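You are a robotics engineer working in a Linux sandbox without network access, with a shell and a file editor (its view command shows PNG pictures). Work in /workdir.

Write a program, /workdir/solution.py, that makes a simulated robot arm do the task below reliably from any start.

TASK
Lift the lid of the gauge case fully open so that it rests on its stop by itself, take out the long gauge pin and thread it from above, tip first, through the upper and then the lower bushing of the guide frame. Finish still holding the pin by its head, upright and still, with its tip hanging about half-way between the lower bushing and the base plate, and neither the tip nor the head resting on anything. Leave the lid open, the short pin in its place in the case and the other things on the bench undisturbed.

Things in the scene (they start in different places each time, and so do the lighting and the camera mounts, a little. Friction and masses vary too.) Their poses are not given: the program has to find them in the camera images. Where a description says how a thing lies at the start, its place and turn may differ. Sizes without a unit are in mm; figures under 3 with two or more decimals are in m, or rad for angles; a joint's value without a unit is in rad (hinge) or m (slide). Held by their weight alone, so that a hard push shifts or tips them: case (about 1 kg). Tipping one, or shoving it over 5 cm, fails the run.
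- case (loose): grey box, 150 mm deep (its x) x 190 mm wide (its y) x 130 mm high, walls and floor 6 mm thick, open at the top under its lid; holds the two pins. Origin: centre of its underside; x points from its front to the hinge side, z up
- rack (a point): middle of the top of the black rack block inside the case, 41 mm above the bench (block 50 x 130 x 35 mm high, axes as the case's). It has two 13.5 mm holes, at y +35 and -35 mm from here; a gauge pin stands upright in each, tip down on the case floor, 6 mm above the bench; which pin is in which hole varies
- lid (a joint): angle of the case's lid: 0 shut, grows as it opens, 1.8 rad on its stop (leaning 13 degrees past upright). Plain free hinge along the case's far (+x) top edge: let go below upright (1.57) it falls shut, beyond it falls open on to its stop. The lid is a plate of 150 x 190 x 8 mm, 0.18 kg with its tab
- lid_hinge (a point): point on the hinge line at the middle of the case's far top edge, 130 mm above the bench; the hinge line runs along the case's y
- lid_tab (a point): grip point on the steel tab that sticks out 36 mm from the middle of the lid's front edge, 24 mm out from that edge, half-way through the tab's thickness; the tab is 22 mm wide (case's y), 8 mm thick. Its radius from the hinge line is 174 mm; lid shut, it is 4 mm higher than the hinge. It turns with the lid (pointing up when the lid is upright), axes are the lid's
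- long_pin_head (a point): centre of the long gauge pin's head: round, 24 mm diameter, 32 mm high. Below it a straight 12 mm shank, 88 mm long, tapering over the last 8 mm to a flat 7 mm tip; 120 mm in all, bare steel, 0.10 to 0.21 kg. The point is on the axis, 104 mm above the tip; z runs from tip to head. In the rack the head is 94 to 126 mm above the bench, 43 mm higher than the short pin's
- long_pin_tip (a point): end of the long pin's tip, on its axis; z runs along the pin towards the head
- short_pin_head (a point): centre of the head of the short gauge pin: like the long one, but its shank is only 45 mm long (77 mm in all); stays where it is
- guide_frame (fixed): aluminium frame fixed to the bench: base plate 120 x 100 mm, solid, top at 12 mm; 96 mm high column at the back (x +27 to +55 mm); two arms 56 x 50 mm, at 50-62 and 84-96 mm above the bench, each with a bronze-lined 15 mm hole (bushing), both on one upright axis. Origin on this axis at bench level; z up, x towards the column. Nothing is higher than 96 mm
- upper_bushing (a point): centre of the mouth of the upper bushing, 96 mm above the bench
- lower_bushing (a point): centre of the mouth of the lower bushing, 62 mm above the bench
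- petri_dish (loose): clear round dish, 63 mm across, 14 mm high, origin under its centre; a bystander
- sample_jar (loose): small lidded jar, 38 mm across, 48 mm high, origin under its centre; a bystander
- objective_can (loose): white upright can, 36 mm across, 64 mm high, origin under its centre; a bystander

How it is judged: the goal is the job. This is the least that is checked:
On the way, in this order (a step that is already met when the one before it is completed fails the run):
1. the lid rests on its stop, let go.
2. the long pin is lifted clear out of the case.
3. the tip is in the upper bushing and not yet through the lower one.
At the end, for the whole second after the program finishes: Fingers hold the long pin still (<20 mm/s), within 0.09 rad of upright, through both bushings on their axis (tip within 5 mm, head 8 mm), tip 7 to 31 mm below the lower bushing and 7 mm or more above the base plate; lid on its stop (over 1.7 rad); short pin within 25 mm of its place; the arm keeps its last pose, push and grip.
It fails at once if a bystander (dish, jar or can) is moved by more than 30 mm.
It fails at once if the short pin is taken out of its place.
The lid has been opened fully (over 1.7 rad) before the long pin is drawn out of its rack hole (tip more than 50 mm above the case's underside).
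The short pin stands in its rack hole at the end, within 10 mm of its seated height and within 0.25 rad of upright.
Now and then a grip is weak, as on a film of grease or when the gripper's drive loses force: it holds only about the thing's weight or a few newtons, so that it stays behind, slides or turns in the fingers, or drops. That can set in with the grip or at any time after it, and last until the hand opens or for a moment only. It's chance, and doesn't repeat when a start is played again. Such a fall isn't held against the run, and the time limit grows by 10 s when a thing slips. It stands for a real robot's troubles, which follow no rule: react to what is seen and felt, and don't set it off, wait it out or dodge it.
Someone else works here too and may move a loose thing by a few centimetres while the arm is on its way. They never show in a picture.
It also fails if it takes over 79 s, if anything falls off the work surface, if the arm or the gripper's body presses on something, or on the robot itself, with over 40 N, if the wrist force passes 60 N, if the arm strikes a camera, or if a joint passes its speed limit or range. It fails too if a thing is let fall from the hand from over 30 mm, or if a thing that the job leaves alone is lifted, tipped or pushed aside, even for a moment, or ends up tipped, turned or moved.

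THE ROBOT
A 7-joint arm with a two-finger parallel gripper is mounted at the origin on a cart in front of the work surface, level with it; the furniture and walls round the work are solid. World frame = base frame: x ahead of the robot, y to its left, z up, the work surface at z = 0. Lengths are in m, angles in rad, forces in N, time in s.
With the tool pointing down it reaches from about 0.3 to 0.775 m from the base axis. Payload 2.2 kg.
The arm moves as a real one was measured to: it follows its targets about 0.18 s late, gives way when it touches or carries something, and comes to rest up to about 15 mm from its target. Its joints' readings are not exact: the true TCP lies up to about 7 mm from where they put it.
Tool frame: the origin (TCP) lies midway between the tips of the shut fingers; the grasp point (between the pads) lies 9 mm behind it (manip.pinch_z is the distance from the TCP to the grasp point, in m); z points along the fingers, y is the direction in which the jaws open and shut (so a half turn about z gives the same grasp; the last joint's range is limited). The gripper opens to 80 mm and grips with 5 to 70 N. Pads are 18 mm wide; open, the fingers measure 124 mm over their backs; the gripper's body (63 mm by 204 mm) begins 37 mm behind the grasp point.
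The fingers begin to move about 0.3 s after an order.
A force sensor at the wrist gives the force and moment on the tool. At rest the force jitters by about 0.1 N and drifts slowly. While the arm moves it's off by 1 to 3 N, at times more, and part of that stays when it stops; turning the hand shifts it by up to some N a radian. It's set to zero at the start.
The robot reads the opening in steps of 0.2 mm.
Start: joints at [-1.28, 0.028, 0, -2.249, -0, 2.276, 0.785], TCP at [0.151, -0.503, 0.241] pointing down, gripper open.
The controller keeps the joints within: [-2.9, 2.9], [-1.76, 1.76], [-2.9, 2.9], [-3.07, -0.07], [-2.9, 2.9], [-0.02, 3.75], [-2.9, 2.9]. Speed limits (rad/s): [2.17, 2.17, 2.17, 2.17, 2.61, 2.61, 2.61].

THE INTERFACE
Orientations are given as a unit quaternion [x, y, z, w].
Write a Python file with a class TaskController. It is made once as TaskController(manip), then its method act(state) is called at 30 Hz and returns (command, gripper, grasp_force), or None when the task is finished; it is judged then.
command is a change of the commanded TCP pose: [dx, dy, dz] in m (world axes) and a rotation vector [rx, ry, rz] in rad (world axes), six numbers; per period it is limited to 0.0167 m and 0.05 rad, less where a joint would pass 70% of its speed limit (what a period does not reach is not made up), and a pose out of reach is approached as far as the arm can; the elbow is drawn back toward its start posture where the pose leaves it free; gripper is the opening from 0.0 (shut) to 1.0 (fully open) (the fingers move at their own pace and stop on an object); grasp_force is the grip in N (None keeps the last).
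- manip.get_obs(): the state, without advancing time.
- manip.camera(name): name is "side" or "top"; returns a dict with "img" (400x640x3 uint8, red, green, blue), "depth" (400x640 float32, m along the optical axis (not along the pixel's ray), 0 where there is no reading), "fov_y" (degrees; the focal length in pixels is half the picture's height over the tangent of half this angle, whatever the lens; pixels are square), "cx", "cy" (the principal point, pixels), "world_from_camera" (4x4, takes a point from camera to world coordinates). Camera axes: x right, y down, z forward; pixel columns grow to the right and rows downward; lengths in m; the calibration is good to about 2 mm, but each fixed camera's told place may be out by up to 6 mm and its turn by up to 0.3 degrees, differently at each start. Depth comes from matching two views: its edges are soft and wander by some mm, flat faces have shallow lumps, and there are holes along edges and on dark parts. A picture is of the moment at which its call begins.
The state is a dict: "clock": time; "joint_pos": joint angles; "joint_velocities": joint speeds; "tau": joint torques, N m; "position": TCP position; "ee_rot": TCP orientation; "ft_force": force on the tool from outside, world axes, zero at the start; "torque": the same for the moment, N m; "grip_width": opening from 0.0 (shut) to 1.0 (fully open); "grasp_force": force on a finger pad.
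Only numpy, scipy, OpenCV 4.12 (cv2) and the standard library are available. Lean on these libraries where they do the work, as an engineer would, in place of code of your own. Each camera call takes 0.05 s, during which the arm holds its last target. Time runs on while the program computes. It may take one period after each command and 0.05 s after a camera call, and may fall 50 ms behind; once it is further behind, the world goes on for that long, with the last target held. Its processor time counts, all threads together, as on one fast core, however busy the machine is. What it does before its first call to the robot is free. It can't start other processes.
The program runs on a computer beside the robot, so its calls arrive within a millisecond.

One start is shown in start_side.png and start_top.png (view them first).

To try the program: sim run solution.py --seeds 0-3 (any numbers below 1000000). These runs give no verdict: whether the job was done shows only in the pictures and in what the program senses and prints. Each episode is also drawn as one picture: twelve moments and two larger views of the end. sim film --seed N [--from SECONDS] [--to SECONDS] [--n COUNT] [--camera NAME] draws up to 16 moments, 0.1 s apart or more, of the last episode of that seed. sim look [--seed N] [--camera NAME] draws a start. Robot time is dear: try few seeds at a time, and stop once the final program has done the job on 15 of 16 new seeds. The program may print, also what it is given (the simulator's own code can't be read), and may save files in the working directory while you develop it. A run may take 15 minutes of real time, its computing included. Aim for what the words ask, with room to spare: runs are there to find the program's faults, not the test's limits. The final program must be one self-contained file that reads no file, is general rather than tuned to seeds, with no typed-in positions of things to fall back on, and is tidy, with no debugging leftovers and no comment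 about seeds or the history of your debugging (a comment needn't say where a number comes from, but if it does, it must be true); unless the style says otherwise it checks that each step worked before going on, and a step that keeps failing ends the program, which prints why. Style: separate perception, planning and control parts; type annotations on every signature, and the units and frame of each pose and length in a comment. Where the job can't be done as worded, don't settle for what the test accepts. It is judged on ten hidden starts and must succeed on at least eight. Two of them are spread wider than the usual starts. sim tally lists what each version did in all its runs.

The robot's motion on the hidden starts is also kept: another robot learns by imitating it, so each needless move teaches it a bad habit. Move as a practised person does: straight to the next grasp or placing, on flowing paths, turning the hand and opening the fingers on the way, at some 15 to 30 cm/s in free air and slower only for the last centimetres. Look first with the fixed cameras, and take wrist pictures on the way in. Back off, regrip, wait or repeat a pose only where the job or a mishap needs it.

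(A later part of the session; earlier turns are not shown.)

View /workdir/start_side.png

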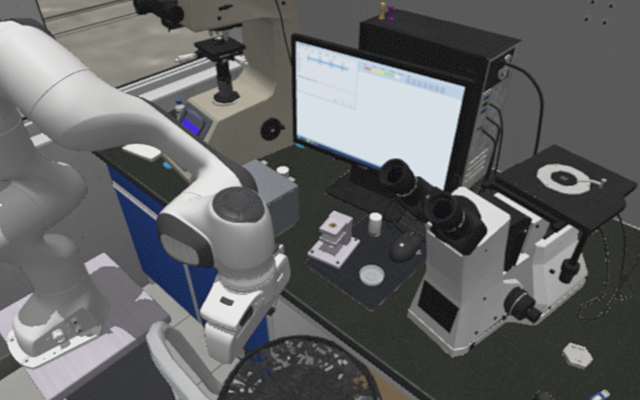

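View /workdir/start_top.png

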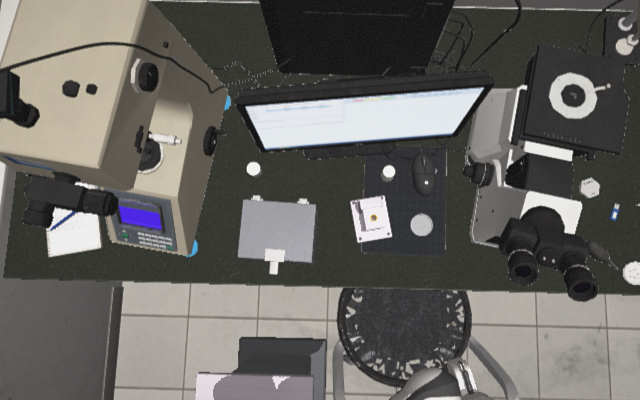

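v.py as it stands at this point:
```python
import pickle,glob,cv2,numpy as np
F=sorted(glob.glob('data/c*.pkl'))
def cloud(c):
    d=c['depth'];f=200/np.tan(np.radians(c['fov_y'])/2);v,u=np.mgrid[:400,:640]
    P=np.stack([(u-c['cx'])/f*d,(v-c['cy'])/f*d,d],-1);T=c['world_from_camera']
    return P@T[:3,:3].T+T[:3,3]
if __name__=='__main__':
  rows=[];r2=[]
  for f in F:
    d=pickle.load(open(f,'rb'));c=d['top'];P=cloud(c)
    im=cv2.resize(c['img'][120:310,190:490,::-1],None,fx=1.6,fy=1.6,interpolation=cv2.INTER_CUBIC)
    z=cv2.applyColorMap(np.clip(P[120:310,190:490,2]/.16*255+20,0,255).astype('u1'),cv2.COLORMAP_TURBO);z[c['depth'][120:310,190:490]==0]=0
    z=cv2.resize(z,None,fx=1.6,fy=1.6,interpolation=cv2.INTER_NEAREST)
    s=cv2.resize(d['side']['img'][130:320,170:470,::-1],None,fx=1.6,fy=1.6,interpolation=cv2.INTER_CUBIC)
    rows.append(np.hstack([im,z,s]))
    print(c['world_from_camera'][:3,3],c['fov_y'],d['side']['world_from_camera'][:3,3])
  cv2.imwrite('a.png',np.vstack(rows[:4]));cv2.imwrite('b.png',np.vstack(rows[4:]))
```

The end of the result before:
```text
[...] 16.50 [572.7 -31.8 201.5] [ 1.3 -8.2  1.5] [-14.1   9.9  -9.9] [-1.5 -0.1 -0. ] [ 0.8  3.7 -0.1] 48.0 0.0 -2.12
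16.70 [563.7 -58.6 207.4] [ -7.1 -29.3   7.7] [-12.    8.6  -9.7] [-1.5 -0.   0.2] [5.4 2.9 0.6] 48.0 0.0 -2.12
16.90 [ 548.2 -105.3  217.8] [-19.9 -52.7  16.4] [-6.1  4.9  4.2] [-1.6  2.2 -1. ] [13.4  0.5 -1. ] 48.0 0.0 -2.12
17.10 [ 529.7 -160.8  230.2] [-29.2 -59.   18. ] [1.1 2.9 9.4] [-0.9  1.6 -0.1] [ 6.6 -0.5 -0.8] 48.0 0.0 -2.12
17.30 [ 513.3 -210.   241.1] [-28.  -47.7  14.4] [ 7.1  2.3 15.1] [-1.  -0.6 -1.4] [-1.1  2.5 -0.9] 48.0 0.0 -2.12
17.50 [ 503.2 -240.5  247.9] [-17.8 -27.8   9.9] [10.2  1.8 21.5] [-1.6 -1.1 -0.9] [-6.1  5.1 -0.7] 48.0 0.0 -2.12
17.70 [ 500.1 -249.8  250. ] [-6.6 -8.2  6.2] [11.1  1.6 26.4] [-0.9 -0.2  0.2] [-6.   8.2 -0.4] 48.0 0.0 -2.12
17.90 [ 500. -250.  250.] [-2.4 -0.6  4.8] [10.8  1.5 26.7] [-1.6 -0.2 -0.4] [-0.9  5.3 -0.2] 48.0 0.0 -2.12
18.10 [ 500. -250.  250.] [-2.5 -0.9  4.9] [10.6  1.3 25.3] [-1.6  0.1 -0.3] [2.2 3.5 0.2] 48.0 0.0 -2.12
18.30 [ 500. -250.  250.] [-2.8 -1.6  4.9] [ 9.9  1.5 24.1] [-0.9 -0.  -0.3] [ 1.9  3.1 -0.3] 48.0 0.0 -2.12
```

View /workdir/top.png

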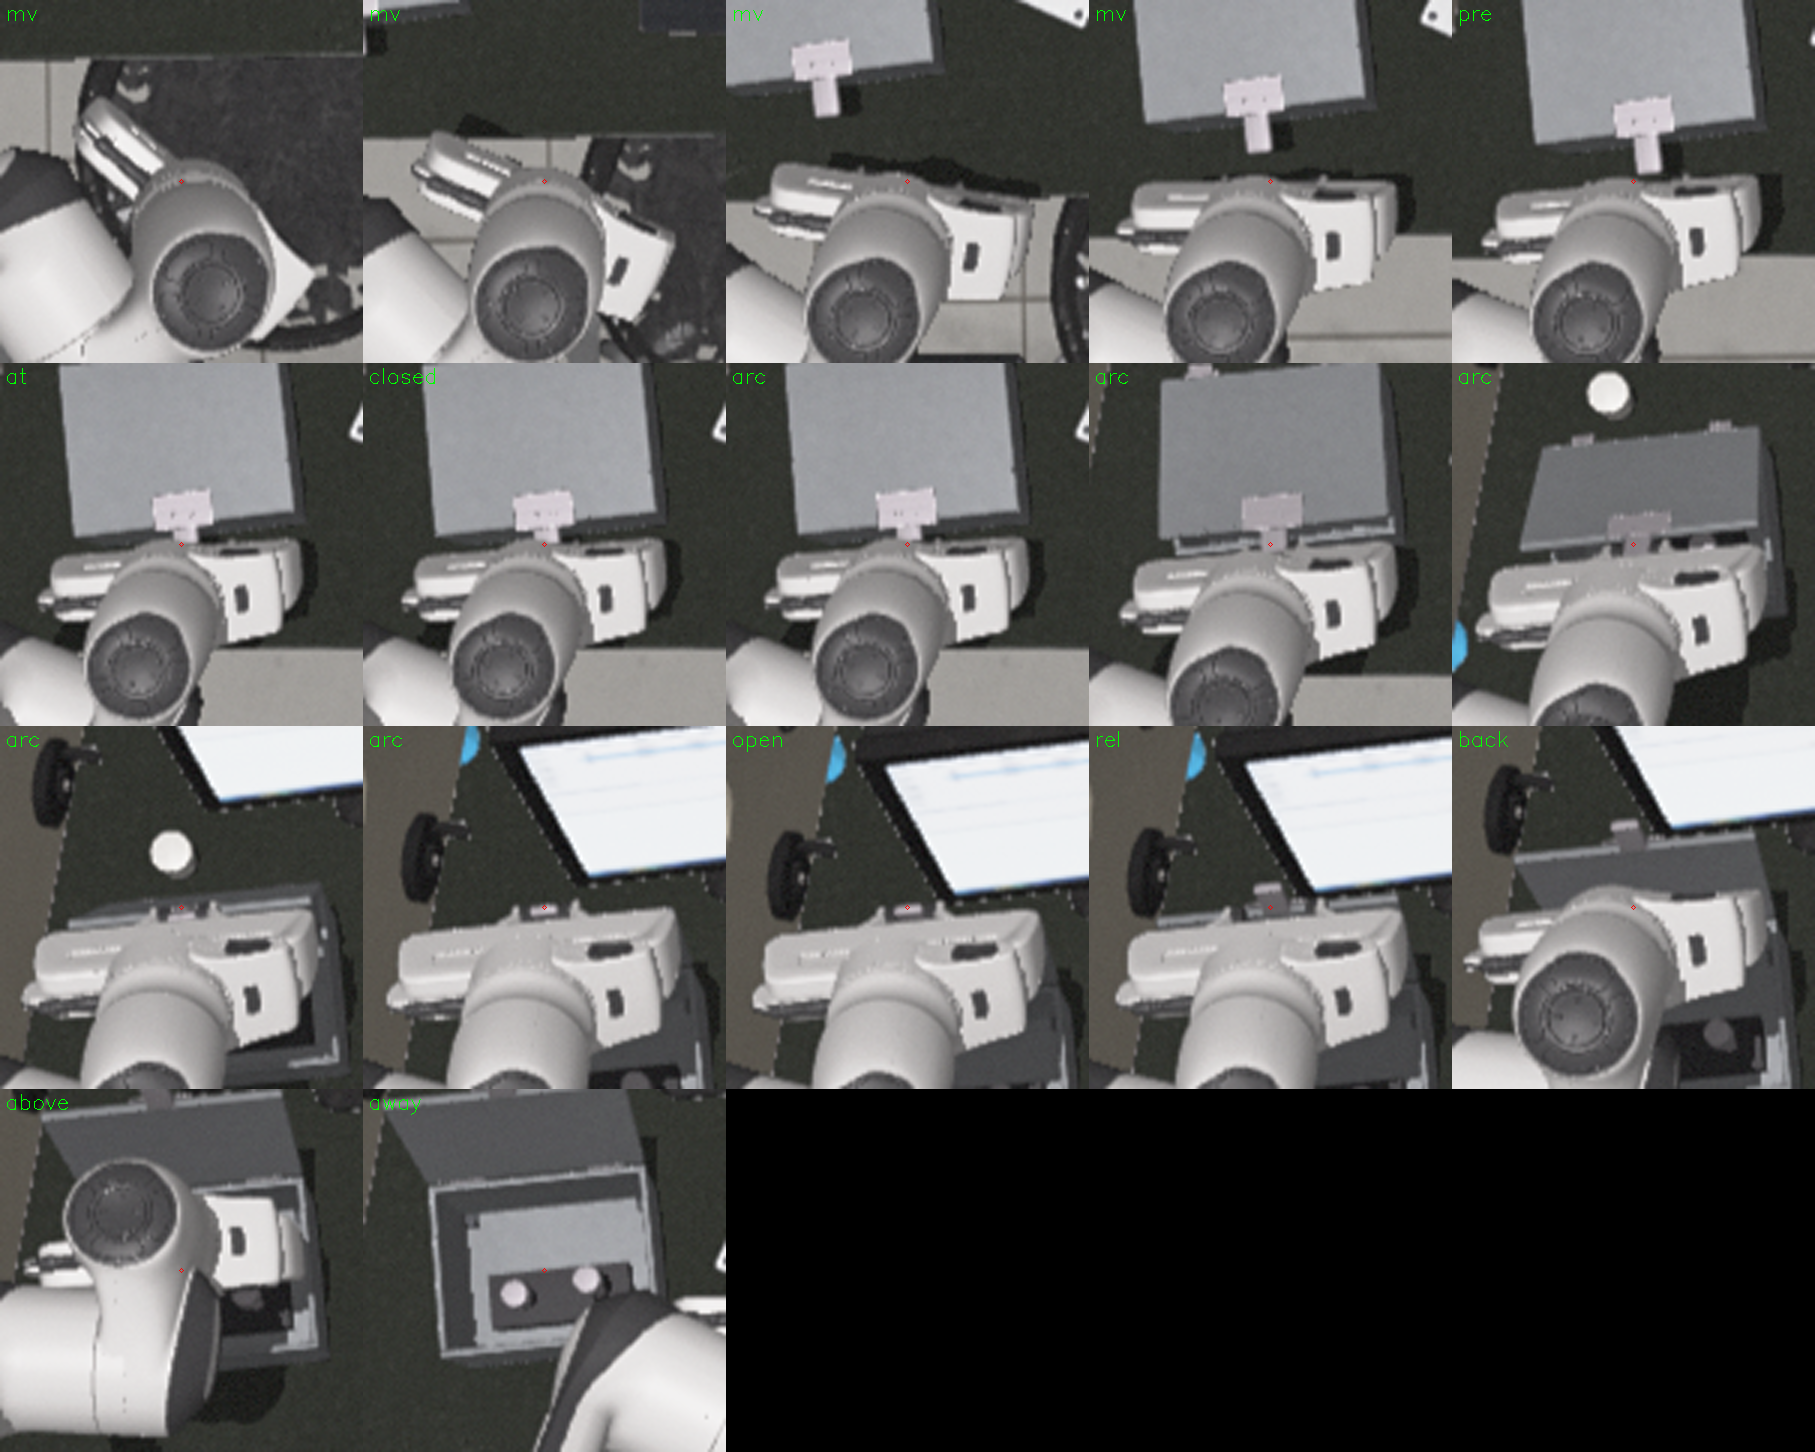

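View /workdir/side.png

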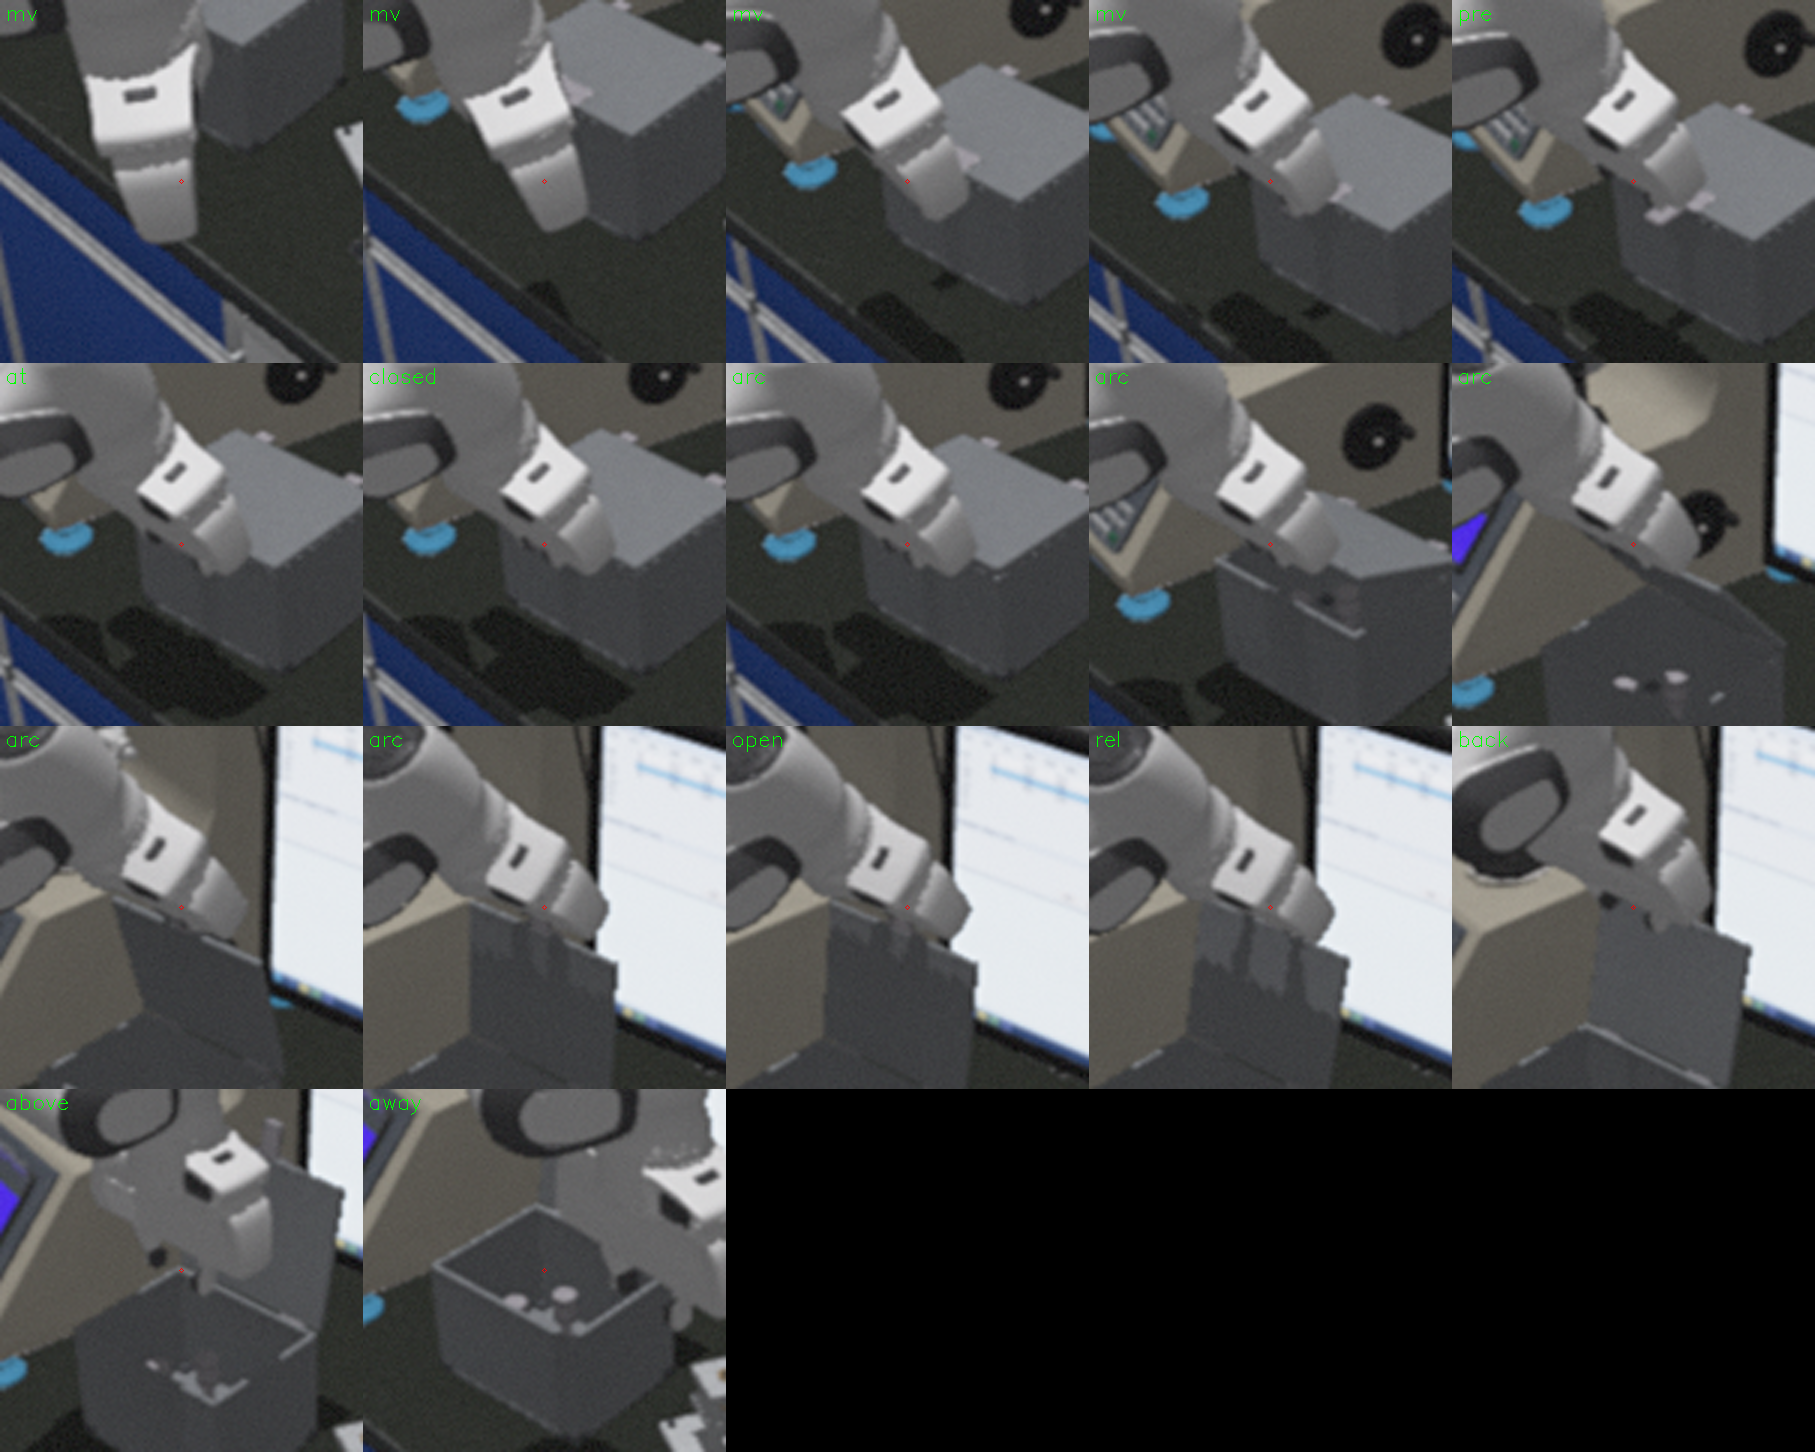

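```bash
cd /workdir; cat > v5.py <<'E'
from v import *
from scipy.spatial.transform import Rotation as R
from scipy.optimize import least_squares
np.set_printoptions(linewidth=250,precision=2,suppress=True)
log,pics=pickle.load(open(glob.glob('data/e1*')[0],'rb'))
def proj(c,p):
    T=c['world_from_camera'];q=(p-T[:3,3])@T[:3,:3];f=200/np.tan(np.radians(c['fov_y'])/2);return q[...,:2]/q[...,2:]*f+[c['cx'],c['cy']]
m0=np.array([0,.07,-.125]);obs=[];ims=[]
for tag,n,st,c in pics:
    r=R.from_quat(st['ee_rot']);uv=proj(c,st['position']+r.apply(m0))
    u,v=uv.round().astype(int)
    if not(16<u<620 and 16<v<383):continue
    g=cv2.cvtColor(c['img'][v-16:v+17,u-16:u+17],cv2.COLOR_RGB2GRAY)
    bh=cv2.morphologyEx(g,cv2.MORPH_BLACKHAT,np.ones((9,9)))
    k,l,s,ce=cv2.connectedComponentsWithStats((bh>70).astype('u1'))
    im=cv2.resize(c['img'][v-16:v+17,u-16:u+17,::-1],None,fx=5,fy=5,interpolation=cv2.INTER_NEAREST);ims.append(im)
    cand=[i for i in range(1,k) if 15<s[i,4]<70]
    if not cand:continue
    i=min(cand,key=lambda i:np.linalg.norm(ce[i]-16));w=cv2.dilate((l==i).astype('u1'),np.ones((3,3)))*bh.astype(float)
    M=cv2.moments(w);p=np.array([M['m10'],M['m01']])/M['m00'];cv2.circle(im,tuple((p*5+2).astype(int)),2,(0,0,255))
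    obs.append((tag,n,st,c,p+[u-16,v-16]))
def res(x): return np.array([proj(c,st['position']+x[3:6]*(n=='top')+x[6:9]*(n=='side')+R.from_quat(st['ee_rot']).apply(x[:3]))-p for t,n,st,c,p in obs])
x=least_squares(lambda x:np.r_[res(x).ravel()/.3,x[3:]/.006],np.r_[m0,np.zeros(6)],loss='cauchy').x
print(x*1e3)
for o,r in zip(obs,res(x)):print(o[0],o[1],r)
ims+=[ims[0]*0]*(-len(ims)%10)
cv2.imwrite('a.png',np.vstack([np.hstack(ims[i:i+10]) for i in range(0,len(ims),10)]))
rows=[]
for cam in ('side','top'):
  A=[];B=[]
  for tag,n,st,c in pics[20:]:
    if n!=cam or tag in('open',):continue
    u,v=proj(c,np.array([.56,-.025,.11])).astype(int);P=cloud(c)
    A.append(cv2.resize(np.clip(c['img'][v-35:v+35,u-35:u+35,::-1]*2.,0,255).astype('u1'),None,fx=4,fy=4,interpolation=cv2.INTER_NEAREST))
    z=cv2.applyColorMap(np.clip(P[...,2]/.16*255,0,255).astype('u1'),cv2.COLORMAP_TURBO);z[c['depth']==0]=0
    B.append(cv2.resize(z[v-35:v+35,u-35:u+35],None,fx=4,fy=4,interpolation=cv2.INTER_NEAREST))
  rows+=[np.hstack(A),np.hstack(B)]
cv2.imwrite('b.png',np.vstack(rows))
E
python3 v5.py
```

View /workdir/a.png

View /workdir/b.png

```text
[  -2.87   56.37 -150.63    1.02   -5.67    3.24    3.56   -1.6    -5.27]
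start side [-0.05 -1.54]
mv top [-15.22  -4.44]
mv side [0.46 0.1 ]
mv top [-0.05  0.12]
mv side [0.17 0.11]
mv top [-0.12  0.02]
mv side [-0.04  0.09]
mv top [-0.2  0.1]
mv side [-0.02 -0.05]
pre top [-0.14  0.03]
pre side [-12.27  -9.3 ]
at top [-0.3  -0.17]
at side [ -9.64 -11.9 ]
closed top [-0.24 -0.19]
closed side [-13.2   -7.99]
arc top [-0.22 -0.11]
arc side [-0.08 -0.13]
arc top [-0.11 -0.08]
arc side [-11.55  -9.99]
arc top [0.01 0.09]
arc side [-0.06 -0.03]
arc top [0.21 0.06]
arc side [ 0.   -0.01]
arc top [ 0.25 -0.06]
arc side [ 0.03 -0.02]
open top [ 0.14 -0.04]
open side [-0.03 -0.03]
rel top [ 0.13 -0.07]
rel side [-0.09  0.03]
back top [0.5  0.28]
back side [ -9.98 -11.34]
above top [ 0.49 -0.04]
above side [-0.07 -0.22]
away top [1.18 0.79]
away side [0.12 0.3 ]
```

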